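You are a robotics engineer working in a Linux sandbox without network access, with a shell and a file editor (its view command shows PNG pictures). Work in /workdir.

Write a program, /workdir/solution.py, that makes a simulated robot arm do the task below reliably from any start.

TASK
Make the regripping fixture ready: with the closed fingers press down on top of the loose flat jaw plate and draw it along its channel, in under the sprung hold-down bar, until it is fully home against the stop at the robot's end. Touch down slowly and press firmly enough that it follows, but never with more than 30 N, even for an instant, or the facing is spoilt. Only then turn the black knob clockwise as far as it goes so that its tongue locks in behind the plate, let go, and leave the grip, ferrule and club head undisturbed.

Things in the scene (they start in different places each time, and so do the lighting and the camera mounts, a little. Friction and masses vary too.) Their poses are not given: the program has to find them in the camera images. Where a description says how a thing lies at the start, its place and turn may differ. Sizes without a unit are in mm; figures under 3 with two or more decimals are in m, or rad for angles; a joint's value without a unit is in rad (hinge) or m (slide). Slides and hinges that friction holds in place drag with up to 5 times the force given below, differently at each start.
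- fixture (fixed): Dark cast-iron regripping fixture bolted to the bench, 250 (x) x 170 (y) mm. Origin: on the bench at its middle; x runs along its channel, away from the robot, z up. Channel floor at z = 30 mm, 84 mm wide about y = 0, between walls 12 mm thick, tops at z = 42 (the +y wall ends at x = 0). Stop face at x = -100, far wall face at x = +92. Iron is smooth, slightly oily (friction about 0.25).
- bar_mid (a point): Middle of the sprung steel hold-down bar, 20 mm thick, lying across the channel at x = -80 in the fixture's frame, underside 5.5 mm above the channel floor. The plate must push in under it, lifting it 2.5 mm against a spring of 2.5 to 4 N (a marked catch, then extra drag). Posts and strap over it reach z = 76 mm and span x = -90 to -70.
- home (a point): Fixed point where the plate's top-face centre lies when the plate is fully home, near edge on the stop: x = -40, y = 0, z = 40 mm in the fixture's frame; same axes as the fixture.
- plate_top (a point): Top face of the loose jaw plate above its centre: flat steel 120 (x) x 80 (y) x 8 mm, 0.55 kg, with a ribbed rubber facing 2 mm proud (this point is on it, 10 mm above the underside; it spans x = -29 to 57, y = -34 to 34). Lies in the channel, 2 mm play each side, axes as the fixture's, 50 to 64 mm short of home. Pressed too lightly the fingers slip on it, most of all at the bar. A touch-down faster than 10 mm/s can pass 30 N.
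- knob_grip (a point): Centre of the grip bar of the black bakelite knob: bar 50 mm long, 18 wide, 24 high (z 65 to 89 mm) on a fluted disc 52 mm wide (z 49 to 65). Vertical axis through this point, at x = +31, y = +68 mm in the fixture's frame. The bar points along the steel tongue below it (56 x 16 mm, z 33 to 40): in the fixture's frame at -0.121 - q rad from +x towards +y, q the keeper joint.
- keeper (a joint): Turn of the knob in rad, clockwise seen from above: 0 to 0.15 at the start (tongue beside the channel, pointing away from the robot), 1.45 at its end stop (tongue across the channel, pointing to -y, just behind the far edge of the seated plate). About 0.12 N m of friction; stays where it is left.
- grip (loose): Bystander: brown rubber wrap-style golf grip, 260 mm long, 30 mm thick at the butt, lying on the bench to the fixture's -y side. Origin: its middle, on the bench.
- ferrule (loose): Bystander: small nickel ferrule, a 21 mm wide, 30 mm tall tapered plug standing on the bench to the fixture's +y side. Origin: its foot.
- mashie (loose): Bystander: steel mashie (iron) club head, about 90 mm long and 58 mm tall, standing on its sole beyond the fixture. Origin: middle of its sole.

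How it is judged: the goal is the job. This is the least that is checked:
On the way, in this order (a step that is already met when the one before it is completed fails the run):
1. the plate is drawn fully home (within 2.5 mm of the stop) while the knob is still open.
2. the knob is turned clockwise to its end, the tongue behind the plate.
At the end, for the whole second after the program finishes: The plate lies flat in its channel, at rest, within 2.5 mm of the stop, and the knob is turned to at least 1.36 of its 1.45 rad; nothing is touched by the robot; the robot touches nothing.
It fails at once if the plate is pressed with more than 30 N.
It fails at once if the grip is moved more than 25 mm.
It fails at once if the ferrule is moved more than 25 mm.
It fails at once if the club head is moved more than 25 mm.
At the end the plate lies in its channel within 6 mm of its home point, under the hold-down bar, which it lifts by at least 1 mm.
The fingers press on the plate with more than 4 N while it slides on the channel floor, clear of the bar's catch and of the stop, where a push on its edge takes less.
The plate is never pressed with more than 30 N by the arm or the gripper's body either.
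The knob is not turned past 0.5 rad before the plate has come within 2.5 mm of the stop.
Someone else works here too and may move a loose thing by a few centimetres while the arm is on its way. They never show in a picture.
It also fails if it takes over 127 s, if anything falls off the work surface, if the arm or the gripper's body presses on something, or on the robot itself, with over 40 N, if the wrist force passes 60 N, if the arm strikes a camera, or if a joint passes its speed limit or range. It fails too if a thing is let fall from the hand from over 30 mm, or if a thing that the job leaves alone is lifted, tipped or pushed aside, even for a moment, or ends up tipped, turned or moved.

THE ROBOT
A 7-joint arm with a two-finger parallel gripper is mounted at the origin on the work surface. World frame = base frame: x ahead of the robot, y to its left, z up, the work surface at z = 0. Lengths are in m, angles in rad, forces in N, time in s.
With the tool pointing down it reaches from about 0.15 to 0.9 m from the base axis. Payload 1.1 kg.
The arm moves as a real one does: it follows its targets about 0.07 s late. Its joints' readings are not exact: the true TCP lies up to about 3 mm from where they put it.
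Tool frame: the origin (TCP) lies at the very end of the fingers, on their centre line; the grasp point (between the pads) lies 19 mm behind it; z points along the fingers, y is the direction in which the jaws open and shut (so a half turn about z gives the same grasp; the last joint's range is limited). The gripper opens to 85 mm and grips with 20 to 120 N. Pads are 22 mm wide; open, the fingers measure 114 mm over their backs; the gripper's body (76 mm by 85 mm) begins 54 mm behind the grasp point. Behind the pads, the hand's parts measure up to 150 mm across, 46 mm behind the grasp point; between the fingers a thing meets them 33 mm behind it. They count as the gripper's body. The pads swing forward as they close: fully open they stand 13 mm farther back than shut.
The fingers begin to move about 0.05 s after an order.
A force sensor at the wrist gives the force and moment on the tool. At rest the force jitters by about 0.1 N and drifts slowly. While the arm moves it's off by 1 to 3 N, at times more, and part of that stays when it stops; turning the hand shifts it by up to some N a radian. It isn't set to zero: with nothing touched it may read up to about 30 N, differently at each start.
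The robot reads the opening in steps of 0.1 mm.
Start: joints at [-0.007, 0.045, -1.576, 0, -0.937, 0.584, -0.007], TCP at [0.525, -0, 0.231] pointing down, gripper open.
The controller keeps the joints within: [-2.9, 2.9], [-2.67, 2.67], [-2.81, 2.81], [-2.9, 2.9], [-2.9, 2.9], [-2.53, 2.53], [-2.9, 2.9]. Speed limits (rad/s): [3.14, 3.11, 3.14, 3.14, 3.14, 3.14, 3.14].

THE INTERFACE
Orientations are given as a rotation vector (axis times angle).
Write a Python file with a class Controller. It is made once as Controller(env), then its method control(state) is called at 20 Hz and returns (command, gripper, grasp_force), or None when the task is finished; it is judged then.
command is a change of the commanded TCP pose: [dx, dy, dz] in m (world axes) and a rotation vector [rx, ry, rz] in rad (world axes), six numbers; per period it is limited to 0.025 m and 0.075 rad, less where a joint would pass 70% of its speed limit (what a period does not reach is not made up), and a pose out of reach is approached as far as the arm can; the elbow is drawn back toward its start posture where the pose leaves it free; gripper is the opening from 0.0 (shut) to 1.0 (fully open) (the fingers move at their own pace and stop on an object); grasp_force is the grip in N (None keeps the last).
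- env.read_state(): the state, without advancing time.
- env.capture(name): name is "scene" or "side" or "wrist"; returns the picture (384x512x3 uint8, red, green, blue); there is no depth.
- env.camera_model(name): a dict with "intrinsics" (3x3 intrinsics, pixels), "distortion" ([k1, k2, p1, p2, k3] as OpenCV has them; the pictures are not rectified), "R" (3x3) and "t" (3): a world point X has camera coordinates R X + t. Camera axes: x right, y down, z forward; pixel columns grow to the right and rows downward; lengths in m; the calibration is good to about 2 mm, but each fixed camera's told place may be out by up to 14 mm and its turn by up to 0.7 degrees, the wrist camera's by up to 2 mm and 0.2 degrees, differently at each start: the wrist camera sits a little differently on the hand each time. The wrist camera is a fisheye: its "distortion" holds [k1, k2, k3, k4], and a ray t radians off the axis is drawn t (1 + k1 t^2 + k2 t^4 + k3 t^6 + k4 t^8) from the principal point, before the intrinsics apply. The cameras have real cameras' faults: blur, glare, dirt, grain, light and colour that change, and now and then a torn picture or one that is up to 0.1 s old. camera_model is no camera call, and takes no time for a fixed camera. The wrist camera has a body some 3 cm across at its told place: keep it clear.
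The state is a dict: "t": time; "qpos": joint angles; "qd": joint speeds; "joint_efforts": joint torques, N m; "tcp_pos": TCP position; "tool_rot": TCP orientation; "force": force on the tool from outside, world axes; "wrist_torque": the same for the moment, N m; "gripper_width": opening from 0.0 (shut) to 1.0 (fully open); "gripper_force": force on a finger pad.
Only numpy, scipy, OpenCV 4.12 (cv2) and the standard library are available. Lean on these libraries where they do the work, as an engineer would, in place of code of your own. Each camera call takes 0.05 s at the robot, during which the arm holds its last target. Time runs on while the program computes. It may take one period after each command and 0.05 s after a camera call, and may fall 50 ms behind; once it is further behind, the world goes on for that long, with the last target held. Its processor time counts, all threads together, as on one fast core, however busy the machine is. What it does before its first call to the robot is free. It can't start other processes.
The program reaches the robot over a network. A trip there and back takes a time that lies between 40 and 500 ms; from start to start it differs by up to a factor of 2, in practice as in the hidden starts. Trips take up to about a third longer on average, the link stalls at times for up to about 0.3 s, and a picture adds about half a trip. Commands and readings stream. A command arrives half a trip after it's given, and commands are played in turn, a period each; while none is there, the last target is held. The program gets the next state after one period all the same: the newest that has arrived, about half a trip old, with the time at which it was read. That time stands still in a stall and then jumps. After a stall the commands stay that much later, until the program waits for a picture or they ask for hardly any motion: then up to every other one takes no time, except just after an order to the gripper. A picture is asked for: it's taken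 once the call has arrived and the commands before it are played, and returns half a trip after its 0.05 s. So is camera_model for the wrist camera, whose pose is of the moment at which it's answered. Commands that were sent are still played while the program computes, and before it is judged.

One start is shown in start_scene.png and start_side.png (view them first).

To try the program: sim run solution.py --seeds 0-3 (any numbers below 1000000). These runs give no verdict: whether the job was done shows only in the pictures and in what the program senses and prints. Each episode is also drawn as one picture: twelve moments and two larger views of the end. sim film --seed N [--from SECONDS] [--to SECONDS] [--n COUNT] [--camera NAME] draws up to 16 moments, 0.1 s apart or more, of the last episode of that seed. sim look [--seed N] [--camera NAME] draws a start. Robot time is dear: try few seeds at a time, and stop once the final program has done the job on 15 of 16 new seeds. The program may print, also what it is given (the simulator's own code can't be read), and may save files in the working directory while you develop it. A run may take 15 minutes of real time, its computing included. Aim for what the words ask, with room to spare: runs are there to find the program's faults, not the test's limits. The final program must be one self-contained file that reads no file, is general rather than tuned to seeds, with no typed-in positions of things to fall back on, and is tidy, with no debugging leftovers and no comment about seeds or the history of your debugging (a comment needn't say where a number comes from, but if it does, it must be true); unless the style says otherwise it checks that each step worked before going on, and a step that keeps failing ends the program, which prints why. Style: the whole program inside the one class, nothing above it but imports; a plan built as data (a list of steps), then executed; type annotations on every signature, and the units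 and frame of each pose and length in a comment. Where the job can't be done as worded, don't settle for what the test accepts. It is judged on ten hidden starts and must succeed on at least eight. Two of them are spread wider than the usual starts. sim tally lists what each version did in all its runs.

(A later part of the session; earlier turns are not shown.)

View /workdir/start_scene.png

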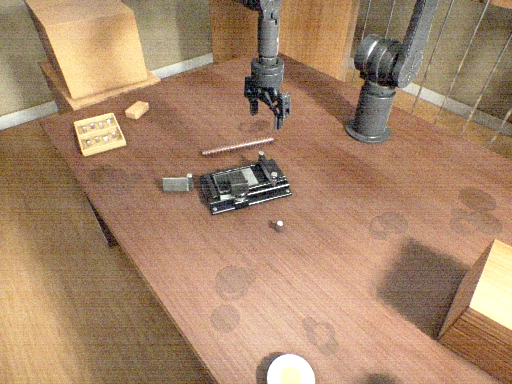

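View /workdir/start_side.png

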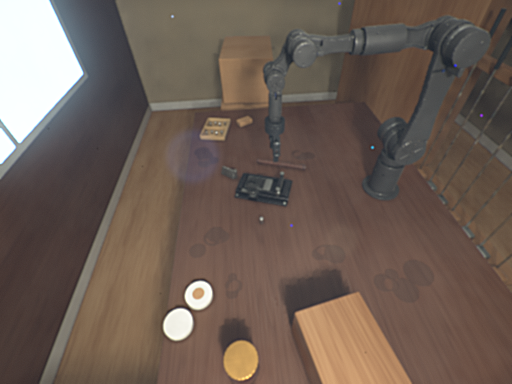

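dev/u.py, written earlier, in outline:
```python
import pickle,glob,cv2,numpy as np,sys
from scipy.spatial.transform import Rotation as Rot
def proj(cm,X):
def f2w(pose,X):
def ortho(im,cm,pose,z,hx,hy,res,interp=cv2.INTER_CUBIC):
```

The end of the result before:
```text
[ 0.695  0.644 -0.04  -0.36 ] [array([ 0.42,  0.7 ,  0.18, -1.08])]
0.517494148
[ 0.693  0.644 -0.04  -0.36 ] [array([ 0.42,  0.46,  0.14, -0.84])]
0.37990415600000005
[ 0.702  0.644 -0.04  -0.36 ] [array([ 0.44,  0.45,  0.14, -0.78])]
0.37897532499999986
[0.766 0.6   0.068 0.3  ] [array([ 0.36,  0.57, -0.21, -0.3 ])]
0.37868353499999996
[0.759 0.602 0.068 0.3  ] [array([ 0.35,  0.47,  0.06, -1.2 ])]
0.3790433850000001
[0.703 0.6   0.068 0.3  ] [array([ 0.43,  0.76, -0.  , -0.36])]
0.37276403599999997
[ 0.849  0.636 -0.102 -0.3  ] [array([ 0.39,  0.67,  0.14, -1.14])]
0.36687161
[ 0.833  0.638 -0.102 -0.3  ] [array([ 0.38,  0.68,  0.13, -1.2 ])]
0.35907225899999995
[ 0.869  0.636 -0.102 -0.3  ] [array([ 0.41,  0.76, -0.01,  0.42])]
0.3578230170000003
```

```bash
cd /workdir; (cat dev/u.py; cat <<'E'
import os
class Controller:
    def __init__(self, env):
        self.env=env; self.g=self.run(); self.log=[]; self.shots=[]; self.grip=0.; self.tag=''
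    def shot(self,name='wrist'):
        im=self.env.capture(name); cm=self.env.camera_model(name); s=self.env.read_state()
        self.shots.append((name,im,cm,s)); return im,cm
    def step(self,d,r=0):
        self.p=self.p+d; self.yaw+=r
        return (np.r_[d,0,0,r],self.grip,60)
    def wait(self,n):
        for i in range(n): yield self.step(np.zeros(3))
    def goto(self,p,yaw,v=.1):
        d=p-self.p; r=yaw-self.yaw; n=int(max(np.linalg.norm(d)/v,abs(r)/.6)*30)+4
        w=np.diff(.5-.5*np.cos(np.linspace(0,np.pi,n+1)))
        for k in w: yield self.step(d*k,r*k)
        yield from self.wait(14)
    def run(self):
        self.p=self.s['tcp_pos'].copy(); self.yaw=0.
        _,*P=coarse(*self.shot(),True)
        yield from self.goto(f2w(P,[-.07,0,.12]),P[2])
        _,*P=coarse(*self.shot(),True)
        yield from self.goto(f2w(P,[-.07,.05,.11]),P[2]); self.shot()
        yield from self.goto(f2w(P,[.025,0,.11]),P[2]); self.shot()
        yield from self.goto(f2w(P,[.025,0,.047]),P[2]); self.shot()
        yield from self.wait(10)
        f0=np.mean([l[0]['force'] for l in self.log[-8:]],0); self.tag='down'; self.f0=f0
        while (self.s['force']-f0)[2]<3 and self.p[2]>.03: yield self.step(np.array([0,0,-.00006]))
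        yield from self.wait(15); self.tag='press'
        while (self.s['force']-f0)[2]<14:
            yield self.step(np.array([0,0,-.0001])); yield from self.wait(8)
        yield from self.wait(10); self.tag='drag'
        ax=np.array([np.cos(P[2]),np.sin(P[2]),0])
        for i in range(290):
            f=self.s['force']-f0
            yield self.step(-ax*.00025+np.array([0,0,np.clip((f[2]-16)*3e-6,-5e-5,5e-5)]))
        self.tag='hold'; yield from self.wait(15); self.tag='up'
        yield from self.goto(self.p+[0,0,.005],P[2],.005)
        yield from self.goto(self.p+[0,0,.07],P[2])
        yield from self.goto(f2w(P,[-.07,0,.12]),P[2]); self.shot()
        pickle.dump((self.shots,self.log,P,f0),open(f'/workdir/data/p2_{os.getpid()}.pkl','wb'))
    def control(self,s):
        self.s=s; c=next(self.g,None); self.log.append((s,self.p.copy(),self.tag)); return c
E
) > dev/probe2.py; sim run dev/probe2.py --seeds 3-4; ls data
```

```text
seed 3: ran (52.01 s, 0.88 s of it while the program computed)
  peaks (forces smoothed over 0.04 s; joint_speed as a share of its limit): {'wrist_N': 28.4, 'joint_speed': 0.07}
  printed:
    [ 0.715  0.544 -0.002  0.   ] [array([ 0.44,  0.68,  0.16, -1.2 ])]
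    [ 0.699  0.544 -0.004  0.   ] [array([ 0.44,  0.76,  0.04, -0.48])]
seed 4: ran (51.93 s, 0.88 s of it while the program computed)
  peaks (forces smoothed over 0.04 s; joint_speed as a share of its limit): {'wrist_N': 28.54, 'joint_speed': 0.08}
  printed:
    [ 0.707  0.546 -0.004 -0.3  ] [array([ 0.38,  0.71,  0.19, -0.9 ])]
    [ 0.682  0.546 -0.004 -0.3  ] [array([ 0.47,  0.74, -0.18,  0.12])]
seed 3 drawn, picture: /workdir/pics/film_5_3.png
seed 4 drawn, picture: /workdir/pics/film_5_4.png
2 run
p1_0_1000.pkl
p1_1_1001.pkl
p1_2_1003.pkl
p2_3887.pkl
p2_3888.pkl
```

```bash
cd /workdir; cat > dev/s4.py <<'E'
from u import *
rows=[]
for f in sorted(glob.glob('data/p2_*')):
    sh,log,P,f0=pickle.load(open(f,'rb'))
    rows.append(np.hstack([sh[i][1][...,::-1] for i in (1,3,5)]))
    Rz=Rot.from_euler('z',P[2]).as_matrix(); o=np.array([P[0],P[1],0])
    for i,(s,p,tag) in enumerate(log):
        if tag and i%(8)==0 and (tag!='up' or p[2]<.05): print(tag,round(s['t'],2),((p-o)@Rz*1e3).round(2),((s['tcp_pos']-o)@Rz*1e3).round(2),((s['force']-f0)@Rz).round(1),round(s['gripper_width'],3))
cv2.imwrite('pics/a.png',np.vstack(rows))
E
python3 dev/s4.py
```

View /workdir/pics/a.png

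View /workdir/pics/film_5_3.png

```text
down 14.93 [25.    0.   46.82] [25.41 -0.16 47.43] [ 0.1 -0.   0.2] 0.0
down 15.37 [25.    0.   46.34] [25.21 -0.18 47.39] [ 0.1 -0.2  0.3] 0.0
down 15.82 [25.    0.   45.86] [25.34 -0.16 47.37] [ 0.3 -0.2  0.2] 0.0
down 16.23 [25.    0.   45.38] [25.54 -0.16 47.38] [ 0.4 -0.1  0.3] 0.0
down 16.59 [25.   0.  44.9] [25.35 -0.15 46.41] [-0.1  0.   0.2] 0.0
down 17.0 [25.    0.   44.42] [25.38 -0.18 45.98] [-0.   0.1  0.3] 0.0
down 17.39 [25.    0.   43.94] [25.55  0.   45.65] [-0.   0.   0.1] 0.0
down 17.79 [25.    0.   43.46] [2.568e+01 1.000e-02 4.501e+01] [0.1 0.3 0.1] 0.0
down 18.23 [25.    0.   42.98] [2.543e+01 1.000e-02 4.433e+01] [0.5 0.  0.4] 0.0
down 18.59 [25.   0.  42.5] [2.539e+01 3.000e-02 4.387e+01] [ 0.3 -0.1  0.2] 0.0
down 19.01 [25.    0.   42.02] [25.39  0.   43.34] [ 0.3 -0.   0. ] 0.0
down 19.38 [25.    0.   41.54] [25.4  -0.   42.93] [0.1 0.  0.3] 0.0
down 19.83 [25.    0.   41.06] [2.537e+01 2.000e-02 4.235e+01] [ 0.3 -0.1  0.1] 0.0
down 20.22 [25.    0.   40.58] [2.539e+01 1.000e-02 4.191e+01] [0.  0.  0.1] 0.0
down 20.54 [25.   0.  40.1] [2.540e+01 1.000e-02 4.153e+01] [0.4 0.2 0.2] 0.0
down 21.02 [25.    0.   39.62] [2.538e+01 1.000e-02 4.094e+01] [0.  0.3 0.1] 0.0
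down 21.43 [25.    0.   39.14] [25.38 -0.   40.46] [ 0.4 -0.2  0.3] 0.0
down 21.83 [25.    0.   38.66] [25.41 -0.   40.  ] [-0.  -0.2  0.5] 0.0
down 22.23 [25.    0.   38.18] [25.4   0.   39.49] [ 0.2 -0.1  0.3] 0.0
down 22.63 [25.   0.  37.7] [2.538e+01 2.000e-02 3.901e+01] [0.2 0.1 0.3] 0.0
down 23.02 [25.    0.   37.22] [2.541e+01 1.000e-02 3.858e+01] [0.1 0.  0.1] 0.0
down 23.43 [25.    0.   36.86] [25.4   0.   38.36] [-0.8  0.   4. ] 0.0
down 23.84 [25.    0.   36.86] [2.539e+01 1.000e-02 3.829e+01] [-2.   0.3  8.8] 0.0
press 24.24 [25.    0.   36.76] [2.540e+01 2.000e-02 3.831e+01] [-1.9  0.3  8.9] 0.0
press 24.64 [25.    0.   36.66] [2.540e+01 1.000e-02 3.832e+01] [-2.   0.1  8.8] 0.0
press 25.03 [25.    0.   36.56] [2.542e+01 1.000e-02 3.832e+01] [-1.8  0.2  8.7] 0.0
press 25.43 [25.    0.   36.56] [2.541e+01 1.000e-02 3.831e+01] [-2.   0.2  8.8] 0.0
press 25.84 [25.    0.   36.46] [2.541e+01 2.000e-02 3.833e+01] [-1.8  0.3  8.5] 0.0
press 26.23 [25.    0.   36.36] [25.43  0.   38.3 ] [-2.6  0.6 11.8] 0.0
press 26.6 [25.    0.   36.26] [25.42 -0.   38.29] [-2.7  0.3 11.9] 0.0
press 26.99 [25.    0.   36.16] [2.543e+01 1.000e-02 3.829e+01] [-2.5  0.2 11.9] 0.0
press 27.41 [25.    0.   36.06] [25.42  0.   38.3 ] [-2.9  0.  11.6] 0.0
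press 27.83 [25.    0.   35.96] [2.541e+01 2.000e-02 3.830e+01] [-2.6  0.1 11.5] 0.0
press 28.21 [25.    0.   35.96] [2.544e+01 1.000e-02 3.827e+01] [-3.5 -0.  15.4] 0.0
press 28.56 [25.    0.   35.96] [2.541e+01 1.000e-02 3.826e+01] [-3.7  0.2 15.5] 0.0
drag 29.04 [23.    0.   35.94] [2.546e+01 1.000e-02 3.829e+01] [-3.6  0.3 15.6] 0.0
drag 29.36 [21.  0. 36.] [2.541e+01 1.000e-02 3.819e+01] [-3.9  0.1 23. ] 0.0
drag 29.84 [19.    0.   36.26] [2.539e+01 2.000e-02 3.818e+01] [-1.3  0.2 25.6] 0.0
drag 30.23 [17.    0.   36.43] [2.535e+01 1.000e-02 3.823e+01] [ 2.5 -0.1 20.8] 0.0
drag 30.61 [15.    0.   36.49] [2.529e+01 1.000e-02 3.826e+01] [ 6.1 -0.1 16.3] 0.0
drag 31.01 [13.   0.  36.5] [2.354e+01 2.000e-02 3.828e+01] [ 5.5 -0.  16.1] 0.0
drag 31.4 [11.   0.  36.5] [21.96  0.06 38.29] [ 5.5  0.1 16.1] 0.0
drag 31.81 [ 9.   0.  36.5] [20.22  0.07 38.28] [ 5.3 -0.2 15.8] 0.0
drag 32.23 [ 7.    0.   36.49] [18.58  0.1  38.3 ] [ 5.7 -0.1 15.4] 0.0
drag 32.64 [ 5.    0.   36.48] [16.84  0.12 38.3 ] [ 5.7 -0.1 15.6] 0.0
drag 32.98 [ 3.    0.   36.47] [15.22  0.14 38.3 ] [ 5.5 -0.2 15.6] 0.0
drag 33.44 [ 1.    0.   36.46] [12.92  0.19 38.3 ] [ 5.5 -0.1 15.4] 0.0
drag 33.84 [-1.    0.   36.46] [10.95  0.19 38.33] [ 5.9  0.4 15.8] 0.0
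drag 34.23 [-3.    0.   36.45] [ 9.02  0.24 38.32] [ 5.7  0.1 16. ] 0.0
drag 34.58 [-5.    0.   36.45] [ 7.26  0.25 38.32] [ 5.5 -0.2 15.9] 0.0
drag 35.01 [-7.    0.   36.45] [ 5.17  0.28 38.33] [ 5.6  0.  15.6] 0.0
drag 35.38 [-9.    0.   36.44] [ 3.32  0.31 38.35] [ 5.5 -0.1 16.1] 0.0
drag 35.83 [-11.     0.    36.45] [ 1.07  0.34 38.35] [ 6.  -0.1 16.2] 0.0
drag 36.18 [-13.     0.    36.42] [ 0.28  0.37 38.39] [ 8.2  0.6 13.2] 0.0
drag 36.61 [-15.     0.    36.33] [-1.23  0.38 38.39] [ 8.8  0.5 12.8] 0.0
drag 36.95 [-17.     0.    36.26] [-2.82  0.39 38.39] [ 8.3  0.1 13.2] 0.0
drag 37.43 [-19.     0.    36.22] [-5.2   0.42 38.4 ] [ 8.  -0.4 14.7] 0.0
drag 37.81 [-21.    0.   36.2] [-7.15  0.47 38.39] [ 7.2 -0.3 15.2] 0.0
drag 38.21 [-23.     0.    36.18] [-9.08  0.38 38.4 ] [ 7.6 -0.2 15.2] 0.0
drag 38.62 [-25.     0.    36.16] [-11.04   0.27  38.39] [ 7.3 -0.9 15.3] 0.0
drag 39.03 [-27.     0.    36.14] [-12.93   0.18  38.42] [ 7.8 -1.2 15.2] 0.0
drag 39.42 [-29.     0.    36.12] [-14.73   0.11  38.41] [ 7.7 -1.9 14.9] 0.0
drag 39.83 [-31.    0.   36.1] [-1.677e+01 -2.000e-02  3.842e+01] [ 7.8 -2.2 15. ] 0.0
drag 40.23 [-33.     0.    36.08] [-18.63  -0.1   38.44] [ 7.9 -2.5 14.9] 0.0
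drag 40.63 [-35.     0.    36.05] [-20.63  -0.22  38.44] [ 7.8 -2.5 15.3] 0.0
drag 40.99 [-37.     0.    36.04] [-22.32  -0.31  38.43] [ 8.2 -3.1 15.1] 0.0
drag 41.38 [-39.     0.    36.02] [-24.16  -0.4   38.45] [ 8.4 -3.2 15.3] 0.0
drag 41.84 [-41.     0.    35.99] [-26.1   -0.49  38.47] [ 9.4 -3.7 13.9] 0.0
drag 42.17 [-43.     0.    35.93] [-27.13  -0.42  38.48] [11.2 -0.9 12.8] -0.0
drag 42.62 [-45.     0.    35.85] [-28.9   -0.37  38.5 ] [11.1 -0.1 13.1] -0.0
drag 43.03 [-47.     0.    35.77] [-30.72  -0.35  38.51] [11.4 -0.2 12.5] -0.0
hold 43.42 [-47.5    0.    35.75] [-32.69  -0.31  38.52] [10.4 -0.3 13. ] -0.0
hold 43.81 [-47.5    0.    35.75] [-34.22  -0.3   38.51] [10.6 -0.2 13.9] -0.0
up 44.14 [-47.5    0.    36.29] [-34.22  -0.29  38.52] [11.3 -0.2 12.9] -0.0
up 44.55 [-47.5   0.   37.9] [-34.23  -0.29  38.52] [11.2 -0.3 12.8] -0.0
up 45.03 [-47.5   0.   39.7] [-36.36  -0.26  38.56] [6.7 0.3 9.2] -0.0
up 45.44 [-47.5    0.    40.71] [-41.43  -0.19  38.58] [4.2 0.1 3.5] -0.0
up 45.83 [-47.5    0.    40.75] [-48.16  -0.33  40.02] [0.3 0.1 0.1] 0.0
up 46.23 [-47.5    0.    40.75] [-48.25  -0.34  40.63] [ 0.4 -0.   0.4] 0.0
down 14.65 [25.   -0.   46.88] [25.39  0.05 47.48] [-0.1 -0.  -0. ] 0.0
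down 15.04 [25.  -0.  46.4] [25.33  0.07 47.45] [ 0.2 -0.1  0. ] 0.0
down 15.43 [25.   -0.   45.92] [25.47  0.12 47.46] [ 0.  -0.2 -0. ] 0.0
down 15.86 [25.   -0.   45.44] [25.47  0.09 46.94] [ 0.  -0.3  0.3] 0.0
down 16.26 [25.   -0.   44.96] [25.45  0.08 46.36] [0.3 0.  0.1] 0.0
down 16.66 [25.   -0.   44.48] [25.5   0.1  45.98] [-0.  -0.2 -0. ] 0.0
down 17.03 [25. -0. 44.] [25.53  0.11 45.63] [ 0.1 -0.2  0.1] 0.0
down 17.45 [25.   -0.   43.52] [25.39  0.07 44.77] [ 0.1  0.1 -0.1] 0.0
down 17.84 [25.   -0.   43.04] [25.38  0.07 44.28] [-0.   0.1 -0. ] 0.0
down 18.23 [25.   -0.   42.56] [25.4   0.07 43.82] [0.3 0.3 0. ] 0.0
down 18.62 [25.   -0.   42.08] [25.39  0.06 43.33] [ 0.3 -0.1 -0.3] 0.0
down 19.06 [25.  -0.  41.6] [25.4   0.09 42.83] [ 0.2  0.1 -0.2] 0.0
down 19.45 [25.   -0.   41.12] [25.4   0.07 42.33] [-0.2 -0.1 -0.2] 0.0
down 19.86 [25.   -0.   40.64] [25.4   0.08 41.85] [-0.   0.2  0. ] 0.0
down 20.23 [25.   -0.   40.16] [25.42  0.08 41.43] [0.2 0.1 0.2] 0.0
down 20.65 [25.   -0.   39.68] [25.4   0.07 40.91] [0.1 0.1 0. ] 0.0
down 21.06 [25.  -0.  39.2] [25.41  0.07 40.42] [ 0.   0.2 -0.1] 0.0
down 21.46 [25.   -0.   38.72] [25.4   0.08 39.95] [-0.1 -0.   0. ] 0.0
down 21.87 [25.   -0.   38.24] [25.41 -0.06 39.45] [-0.   0.2  0. ] 0.0
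down 22.24 [25.   -0.   37.76] [25.43 -0.07 39.01] [0.1 0.3 0. ] 0.0
down 22.67 [25.   -0.   37.28] [25.42 -0.06 38.48] [ 0.1  0.3 -0.1] 0.0
down 23.05 [25.   -0.   36.92] [25.44 -0.07 38.36] [-1.   0.1  4. ] 0.0
down 23.46 [25.   -0.   36.92] [25.45 -0.05 38.32] [-2.  -0.5  8. ] 0.0
press 23.87 [25.   -0.   36.82] [25.45 -0.05 38.33] [-1.8 -0.4  7.9] 0.0
press 24.23 [25.   -0.   36.72] [25.45 -0.07 38.33] [-1.8 -0.6  8.2] 0.0
press 24.58 [25.   -0.   36.62] [25.46 -0.05 38.33] [-2.2 -0.4  8.1] 0.0
press 25.03 [25.   -0.   36.62] [25.46 -0.05 38.32] [-2.  -0.1  8. ] 0.0
press 25.43 [25.   -0.   36.52] [25.46 -0.06 38.33] [-2.2 -0.3  7.8] 0.0
press 25.79 [25.   -0.   36.42] [25.45 -0.05 38.3 ] [-2.5 -0.4 11.1] 0.0
press 26.2 [25.   -0.   36.32] [25.46 -0.05 38.3 ] [-2.7 -0.5 11. ] 0.0
press 26.65 [25.   -0.   36.22] [25.46 -0.05 38.3 ] [-2.6 -0.4 11.1] 0.0
press 27.0 [25.   -0.   36.12] [25.46 -0.06 38.3 ] [-2.4 -0.4 11. ] 0.0
press 27.44 [25.   -0.   36.02] [25.46 -0.07 38.29] [-2.8 -0.6 11. ] 0.0
press 27.81 [25.   -0.   35.92] [25.45 -0.05 38.26] [-3.6 -0.7 14.3] 0.0
press 28.27 [25.   -0.   35.92] [25.46 -0.05 38.27] [-3.3 -0.3 14.6] 0.0
press 28.65 [25.   -0.   35.92] [25.45 -0.05 38.25] [-3.4 -0.7 14.5] 0.0
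drag 29.06 [23.25 -0.   35.89] [25.46 -0.05 38.25] [-3.3 -0.9 14.6] 0.0
drag 29.47 [21.25 -0.   35.94] [25.47 -0.05 38.18] [-3.8 -0.6 25. ] 0.0
drag 29.82 [19.25 -0.   36.21] [25.44 -0.06 38.17] [-2.2 -0.2 26.2] 0.0
drag 30.25 [17.25 -0.   36.39] [25.4  -0.1  38.21] [ 1.5  0.4 20.9] 0.0
drag 30.65 [15.25 -0.   36.45] [ 2.535e+01 -3.000e-02  3.826e+01] [ 6.  -1.3 16.4] 0.0
drag 31.07 [13.25 -0.   36.44] [23.81  0.17 38.27] [ 6.2 -0.5 15.4] 0.0
drag 31.46 [11.25 -0.   36.43] [22.16  0.32 38.29] [ 6.  -0.6 15.6] 0.0
drag 31.87 [ 9.25 -0.   36.42] [20.43  0.41 38.3 ] [ 6.4 -0.6 15.3] 0.0
drag 32.26 [ 7.25 -0.   36.41] [18.76  0.51 38.3 ] [ 6.2 -0.5 15.4] 0.0
drag 32.64 [ 5.25 -0.   36.39] [17.11  0.6  38.31] [ 6.  -0.4 15.3] 0.0
drag 32.99 [ 3.25 -0.   36.37] [15.62  0.69 38.31] [ 6.1 -0.3 15.2] 0.0
drag 33.45 [ 1.25 -0.   36.35] [13.4   0.75 38.3 ] [ 6.3 -0.1 15.3] 0.0
drag 33.84 [-0.75 -0.   36.33] [11.47  0.79 38.32] [ 6.5  0.  15.2] 0.0
drag 34.26 [-2.75 -0.   36.31] [ 9.85  0.81 38.32] [ 6.3 -0.1 15.4] 0.0
drag 34.65 [-4.75 -0.   36.3 ] [ 8.13  0.84 38.33] [ 6.3  0.1 15.4] 0.0
drag 35.04 [-6.75 -0.   36.28] [ 6.23  0.86 38.35] [ 6.5  0.  15.8] 0.0
drag 35.45 [-8.75 -0.   36.27] [ 4.21  0.9  38.35] [ 6.1 -0.1 15.7] 0.0
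drag 35.86 [-10.75  -0.    36.26] [ 2.18  0.92 38.34] [ 6.5 -0.1 15.7] 0.0
drag 36.18 [-12.75  -0.    36.26] [ 0.58  0.94 38.36] [ 6.3  0.1 15.8] 0.0
drag 36.67 [-14.75  -0.    36.25] [-1.8   0.96 38.36] [ 6.3 -0.1 15.8] 0.0
drag 37.02 [-16.75  -0.    36.24] [-3.59  0.96 38.36] [ 6.6  0.1 15.6] 0.0
drag 37.27 [-18.75  -0.    36.23] [-4.78  0.99 38.37] [ 6.2 -0.  15.9] 0.0
drag 37.86 [-20.75  -0.    36.2 ] [-6.85  1.09 38.39] [ 9.  -1.1 13.4] 0.0
drag 38.23 [-22.75  -0.    36.12] [-7.99  1.23 38.41] [10.  -0.3 12.9] 0.0
drag 38.67 [-24.75  -0.    36.05] [-10.09   1.33  38.4 ] [ 9.4 -0.3 13.5] 0.0
drag 39.04 [-26.75  -0.    35.99] [-12.25   1.32  38.41] [ 8.5 -0.  14.4] 0.0
drag 39.42 [-28.75  -0.    35.97] [-14.28   1.3   38.39] [ 8.4 -0.3 15.3] 0.0
drag 39.87 [-30.75  -0.    35.95] [-16.44   1.32  38.41] [ 8.3 -0.1 15.1] 0.0
drag 40.19 [-32.75  -0.    35.93] [-18.02   1.36  38.42] [ 8.3 -0.3 15.1] 0.0
drag 40.64 [-34.75  -0.    35.91] [-20.24   1.38  38.42] [ 8.5 -0.1 15.5] 0.0
drag 41.07 [-36.75  -0.    35.9 ] [-22.33   1.42  38.43] [ 8.6 -0.1 15.3] 0.0
drag 41.46 [-38.75  -0.    35.89] [-24.26   1.45  38.44] [ 8.7 -0.4 15.2] 0.0
drag 41.82 [-40.75  -0.    35.88] [-26.03   1.47  38.43] [ 8.8  0.1 15.2] 0.0
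drag 42.23 [-42.75  -0.    35.87] [-28.05   1.49  38.43] [ 8.3 -0.1 15.7] 0.0
drag 42.67 [-44.75  -0.    35.87] [-30.24   1.52  38.44] [ 8.6 -0.1 16.1] 0.0
drag 43.06 [-46.75  -0.    35.86] [-32.2    1.53  38.44] [ 8.6 -0.  15.5] 0.0
hold 43.46 [-47.5   -0.    35.86] [-33.14   1.6   38.49] [11.7 -0.6 12.9] 0.0
hold 43.86 [-47.5   -0.    35.86] [-34.54   1.68  38.5 ] [ 9.7 -0.3 13.5] -0.0
up 44.25 [-47.5   -0.    36.26] [-34.58   1.69  38.49] [11.3 -0.4 12.9] -0.0
up 44.66 [-47.5   -0.    37.77] [-34.66   1.69  38.51] [11.   0.1 11.4] -0.0
up 45.06 [-47.5   -0.    39.61] [-36.6    1.42  38.56] [7.5 2.  7.6] -0.0
up 45.41 [-47.5   -0.    40.76] [-40.95   0.24  38.58] [4.  1.2 3.7] -0.0
up 45.85 [-47.5   -0.    40.86] [-48.13  -0.86  40.19] [ 0.2 -0.5  0. ] 0.0
up 46.27 [-47.5   -0.    40.86] [-48.29  -0.36  40.65] [ 0.1 -0.2 -0.2] 0.0
```

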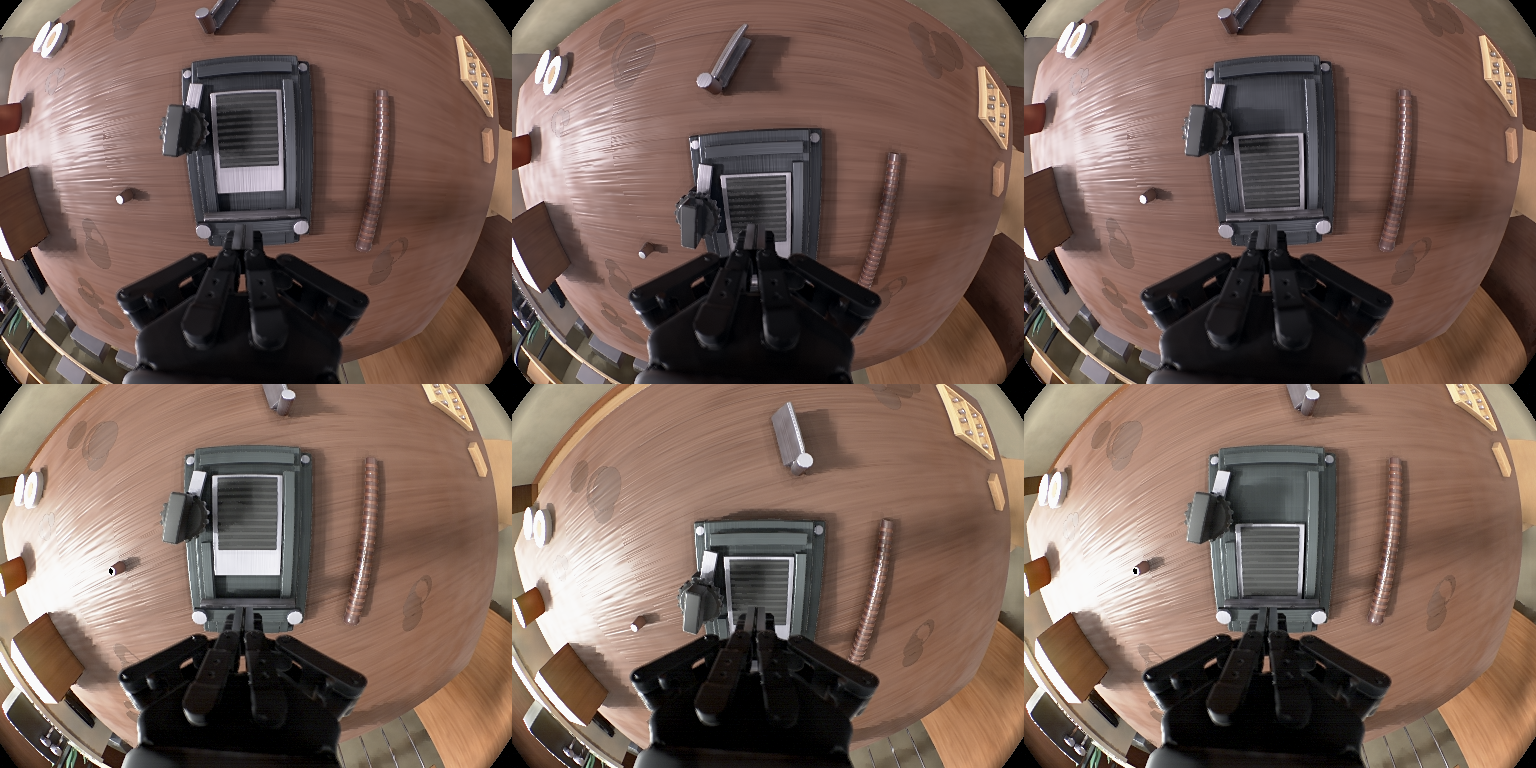

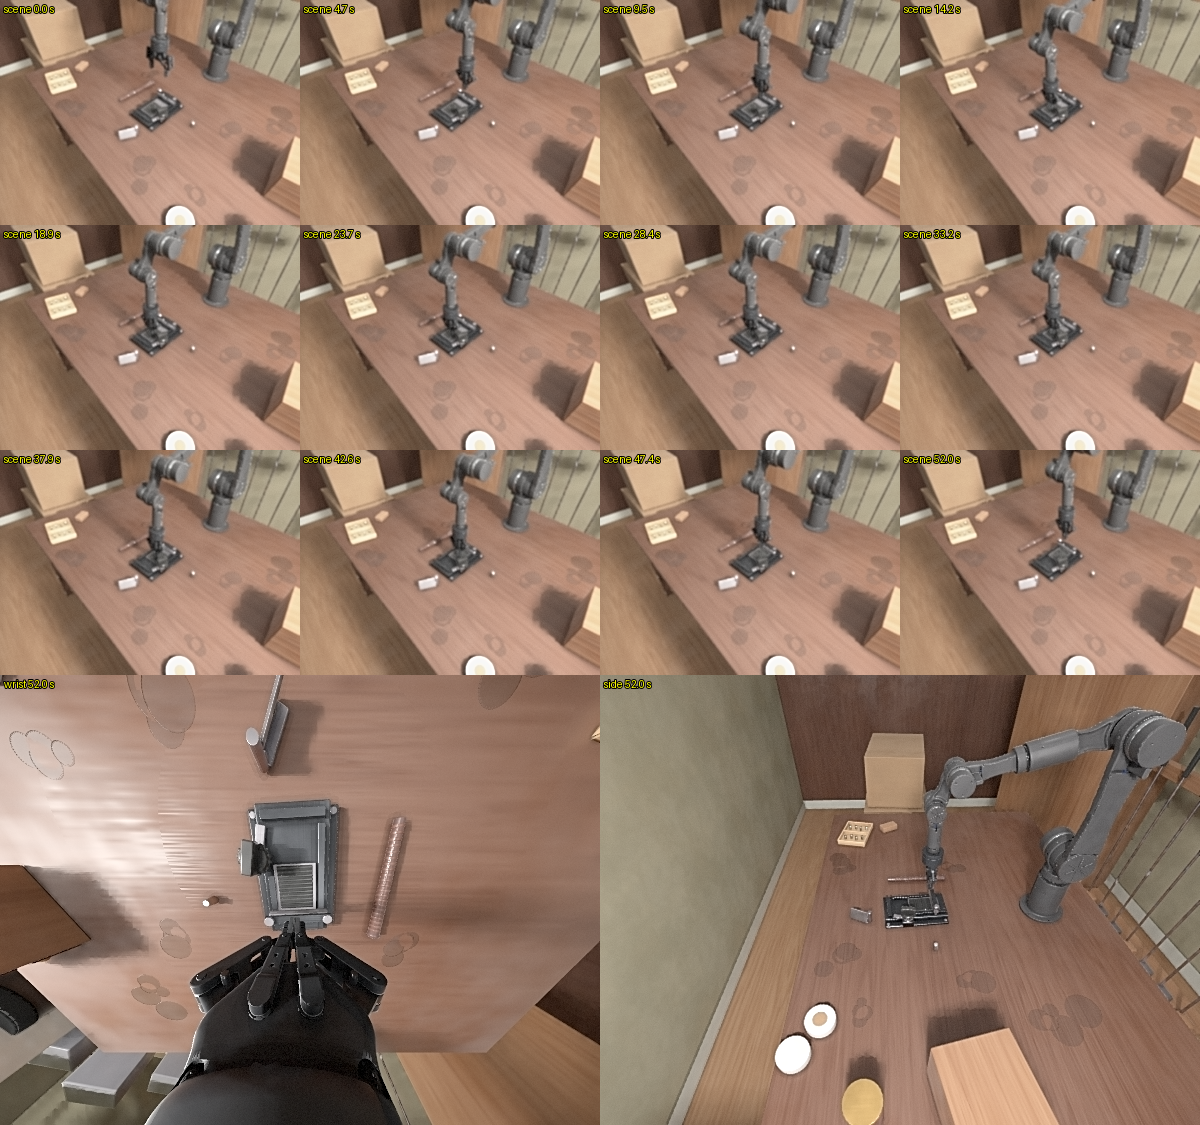

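```bash
cd /workdir; cat > dev/s5.py <<'E'
from u import *
sh,log,P,f0=pickle.load(open(sorted(glob.glob('data/p2_*'))[0],'rb'))
pose=(P[0]-.012,P[1],P[2])
rows=[]
for z in (.012,.04,.076):
    r=[]
    for i in (2,5):
        o=ortho(sh[i][1],sh[i][2],pose,z,.14,.1,.0004)[...,::-1]; o=(255*(o/255.)**.7).astype('u1')
        for k in range(0,701,50): cv2.line(o,(k,0),(k,8),(0,255,255)); cv2.line(o,(0,k),(8,k),(0,255,255))
        r.append(o)
    rows.append(np.hstack(r))
cv2.imwrite('pics/a.png',np.vstack(rows))
for s,p,tag in log[::12]:
    if tag in('press','drag'): print(tag,(Rot.from_rotvec(s['tool_rot'])*Rot.from_rotvec([np.pi,0,0]).inv()).as_rotvec().round(4),s['qpos'].round(4),s['joint_efforts'].round(1),(s['wrist_torque']).round(2))
E
python3 dev/s5.py
```

View /workdir/pics/a.png

```text
press [ 0.0001  0.0002 -0.0001] [-1.4000e-02  3.1980e-01 -1.6831e+00  2.0000e-04 -7.5450e-01  3.8440e-01
 -1.4000e-02] [ -2.6 -15.1  12.2  -1.4   2.9  -1.6   0.2] [0.01 0.38 0.01]
press [ 0.0001  0.0002 -0.    ] [-1.4000e-02  3.1980e-01 -1.6831e+00  2.0000e-04 -7.5450e-01  3.8440e-01
 -1.4000e-02] [ -2.6 -14.6  12.1  -1.4   2.9  -1.7   0.2] [0.02 0.37 0.01]
press [ 0.0001  0.0003 -0.    ] [-1.4000e-02  3.1980e-01 -1.6831e+00  2.0000e-04 -7.5450e-01  3.8440e-01
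 -1.4000e-02] [ -2.6 -13.7  11.9  -1.5   3.   -1.7   0.2] [0.01 0.37 0.01]
press [ 0.0001  0.0003 -0.    ] [-1.4000e-02  3.1990e-01 -1.6831e+00  1.0000e-04 -7.5450e-01  3.8440e-01
 -1.4000e-02] [ -2.5 -13.7  11.8  -1.5   3.   -1.8   0.3] [ 0.02  0.52 -0.  ]
press [ 0.0002  0.0003 -0.    ] [-1.4000e-02  3.1980e-01 -1.6831e+00  2.0000e-04 -7.5450e-01  3.8440e-01
 -1.4000e-02] [ -2.6 -12.8  11.6  -1.5   3.1  -1.8   0.2] [0.03 0.51 0.01]
press [ 0.0001  0.0003 -0.0001] [-1.4000e-02  3.1990e-01 -1.6831e+00  1.0000e-04 -7.5450e-01  3.8440e-01
 -1.4000e-02] [ -2.6 -12.4  11.4  -1.4   3.2  -1.9   0.2] [ 0.03  0.52 -0.01]
press [ 0.0001  0.0003 -0.    ] [-1.4000e-02  3.1990e-01 -1.6831e+00  1.0000e-04 -7.5450e-01  3.8440e-01
 -1.4000e-02] [ -2.5 -12.   11.3  -1.4   3.3  -2.    0.2] [0.03 0.52 0.01]
press [ 0.0001  0.0004 -0.    ] [-1.4000e-02  3.2000e-01 -1.6831e+00  1.0000e-04 -7.5440e-01  3.8450e-01
 -1.4000e-02] [ -2.5 -11.9  11.2  -1.4   3.3  -2.    0.3] [ 0.03  0.67 -0.  ]
drag [ 0.0001  0.0004 -0.    ] [-1.4000e-02  3.2000e-01 -1.6831e+00  1.0000e-04 -7.5440e-01  3.8450e-01
 -1.4000e-02] [ -2.6 -17.1   8.7  -1.4   3.1  -2.2   0.3] [0.02 0.64 0.  ]
drag [ 0.0001 -0.0041 -0.    ] [-1.4000e-02  3.1690e-01 -1.6873e+00  2.0000e-04 -7.5350e-01  3.7980e-01
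 -1.4000e-02] [ -2.8 -26.1   3.5  -1.5   1.7  -1.5   0.2] [0.03 0.25 0.  ]
drag [-0.     -0.0115 -0.    ] [-1.4000e-02  3.1130e-01 -1.6945e+00  2.0000e-04 -7.5150e-01  3.7280e-01
 -1.4000e-02] [ -3.  -28.7   3.3  -1.5  -0.1   0.2   0.2] [ 0.01 -0.81 -0.  ]
drag [-0.0001 -0.0144 -0.0001] [-1.4000e-02  3.0530e-01 -1.7022e+00  2.0000e-04 -7.5070e-01  3.6900e-01
 -1.4000e-02] [ -3.1 -29.6   3.5  -1.5  -1.4   0.6   0.2] [-0.02 -1.08 -0.02]
drag [-0.0001 -0.0155 -0.0001] [-1.4000e-02  2.9900e-01 -1.7101e+00  1.0000e-04 -7.5070e-01  3.6620e-01
 -1.4000e-02] [ -3.2 -29.5   3.6  -1.4  -2.1   0.6   0.2] [-0.02 -1.06  0.  ]
drag [-0.0001 -0.0165 -0.    ] [-1.4000e-02  2.9310e-01 -1.7176e+00  1.0000e-04 -7.5070e-01  3.6370e-01
 -1.4000e-02] [ -3.5 -29.5   3.7  -1.5  -2.8   0.6   0.2] [-0.01 -1.05 -0.  ]
drag [-0.0001 -0.0174 -0.    ] [-1.4000e-02  2.8680e-01 -1.7254e+00  2.0000e-04 -7.5100e-01  3.6090e-01
 -1.4000e-02] [ -3.7 -29.4   3.7  -1.4  -3.2   0.5   0.2] [-0.03 -1.05  0.02]
drag [-0.0001 -0.0174 -0.0001] [-1.4000e-02  2.8040e-01 -1.7333e+00  2.0000e-04 -7.5230e-01  3.5820e-01
 -1.4000e-02] [ -3.8 -29.1   3.7  -1.4  -3.3   0.6   0.1] [-0.03 -1.04  0.  ]
drag [-0.0001 -0.0174 -0.0001] [-1.4000e-02  2.7490e-01 -1.7401e+00  2.0000e-04 -7.5330e-01  3.5590e-01
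 -1.4000e-02] [ -4.  -28.9   3.7  -1.5  -3.3   0.6   0.1] [-0.02 -1.07  0.  ]
drag [-0.0001 -0.0175 -0.    ] [-1.400e-02  2.684e-01 -1.748e+00  1.000e-04 -7.545e-01  3.532e-01
 -1.400e-02] [ -4.3 -28.6   3.5  -1.5  -3.3   0.6   0. ] [-0.01 -1.05  0.01]
drag [-0.0001 -0.0176 -0.0001] [-1.4000e-02  2.6160e-01 -1.7562e+00  1.0000e-04 -7.5580e-01  3.5050e-01
 -1.4000e-02] [ -4.5 -28.5   3.5  -1.5  -3.3   0.6   0. ] [-0.02 -1.08  0.02]
drag [-0.0001 -0.0176 -0.    ] [-1.400e-02  2.551e-01 -1.764e+00  1.000e-04 -7.570e-01  3.479e-01
 -1.400e-02] [ -4.7 -28.2   3.5  -1.4  -3.4   0.6   0. ] [-0.01 -1.07 -0.01]
drag [-0.0001 -0.0216 -0.0001] [-1.4000e-02  2.4970e-01 -1.7705e+00  2.0000e-04 -7.5700e-01  3.4260e-01
 -1.4000e-02] [ -4.8 -29.3   2.9  -1.5  -3.9   1.7  -0. ] [ 0.1  -1.77 -0.  ]
drag [-0.0002 -0.0218 -0.    ] [-1.400e-02  2.436e-01 -1.778e+00  1.000e-04 -7.571e-01  3.410e-01
 -1.400e-02] [ -5.  -28.7   3.   -1.4  -4.5   1.4  -0. ] [ 0.01 -1.57  0.02]
drag [-0.0002 -0.0207 -0.    ] [-1.4000e-02  2.3730e-01 -1.7855e+00  1.0000e-04 -7.5890e-01  3.3930e-01
 -1.4000e-02] [ -5.2 -27.8   2.9  -1.4  -4.    1.1  -0. ] [-0.05 -1.38  0.01]
drag [-0.0001 -0.0208 -0.0003] [-1.420e-02  2.310e-01 -1.793e+00  2.000e-04 -7.600e-01  3.368e-01
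 -1.400e-02] [ -4.8 -27.5   2.7  -1.4  -4.1   1.2  -0. ] [-0.04 -1.41  0.03]
drag [-0.0002 -0.0213 -0.0005] [-1.4500e-02  2.2490e-01 -1.8002e+00  1.0000e-04 -7.6090e-01  3.3430e-01
 -1.4000e-02] [ -4.4 -27.3   2.6  -1.5  -4.2   1.2  -0. ] [-0.21 -1.45  0.02]
drag [-0.0003 -0.0217 -0.0008] [-1.4800e-02  2.1820e-01 -1.8082e+00  1.0000e-04 -7.6200e-01  3.3150e-01
 -1.4000e-02] [ -3.9 -27.2   2.5  -1.4  -4.3   1.3  -0.1] [-0.4  -1.49  0.02]
drag [-0.0006 -0.022  -0.0007] [-1.4900e-02  2.1210e-01 -1.8153e+00 -3.0000e-04 -7.6310e-01  3.2920e-01
 -1.4000e-02] [ -3.9 -26.9   2.4  -1.2  -4.4   1.4  -0.1] [-0.47 -1.52  0.02]
drag [-0.0009 -0.0221 -0.0007] [-1.5100e-02  2.0510e-01 -1.8234e+00 -7.0000e-04 -7.6430e-01  3.2660e-01
 -1.4000e-02] [ -3.7 -26.6   2.3  -1.   -4.4   1.3  -0.1] [-0.48 -1.55  0.01]
drag [-0.001  -0.0226 -0.001 ] [-1.540e-02  1.986e-01 -1.831e+00 -7.000e-04 -7.653e-01  3.240e-01
 -1.400e-02] [ -3.2 -26.4   2.2  -1.1  -4.5   1.4  -0.2] [-0.67 -1.59  0.01]
drag [-0.0014 -0.0236 -0.0009] [-1.5400e-02  1.9220e-01 -1.8384e+00 -1.2000e-03 -7.6640e-01  3.2100e-01
 -1.4000e-02] [ -3.4 -26.4   2.   -0.8  -4.6   1.8  -0.2] [-0.69 -1.81  0.02]
drag [-0.0013 -0.026  -0.0009] [-1.5400e-02  1.8650e-01 -1.8451e+00 -1.1000e-03 -7.6670e-01  3.1730e-01
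 -1.4000e-02] [ -3.6 -26.7   1.9  -0.8  -5.1   2.3  -0.3] [-0.06 -2.11  0.01]
drag [-0.0013 -0.027  -0.0009] [-1.540e-02  1.797e-01 -1.853e+00 -1.000e-03 -7.676e-01  3.144e-01
 -1.400e-02] [ -3.9 -26.4   1.5  -0.7  -5.3   2.4  -0.2] [-0.06 -2.19  0.01]
```

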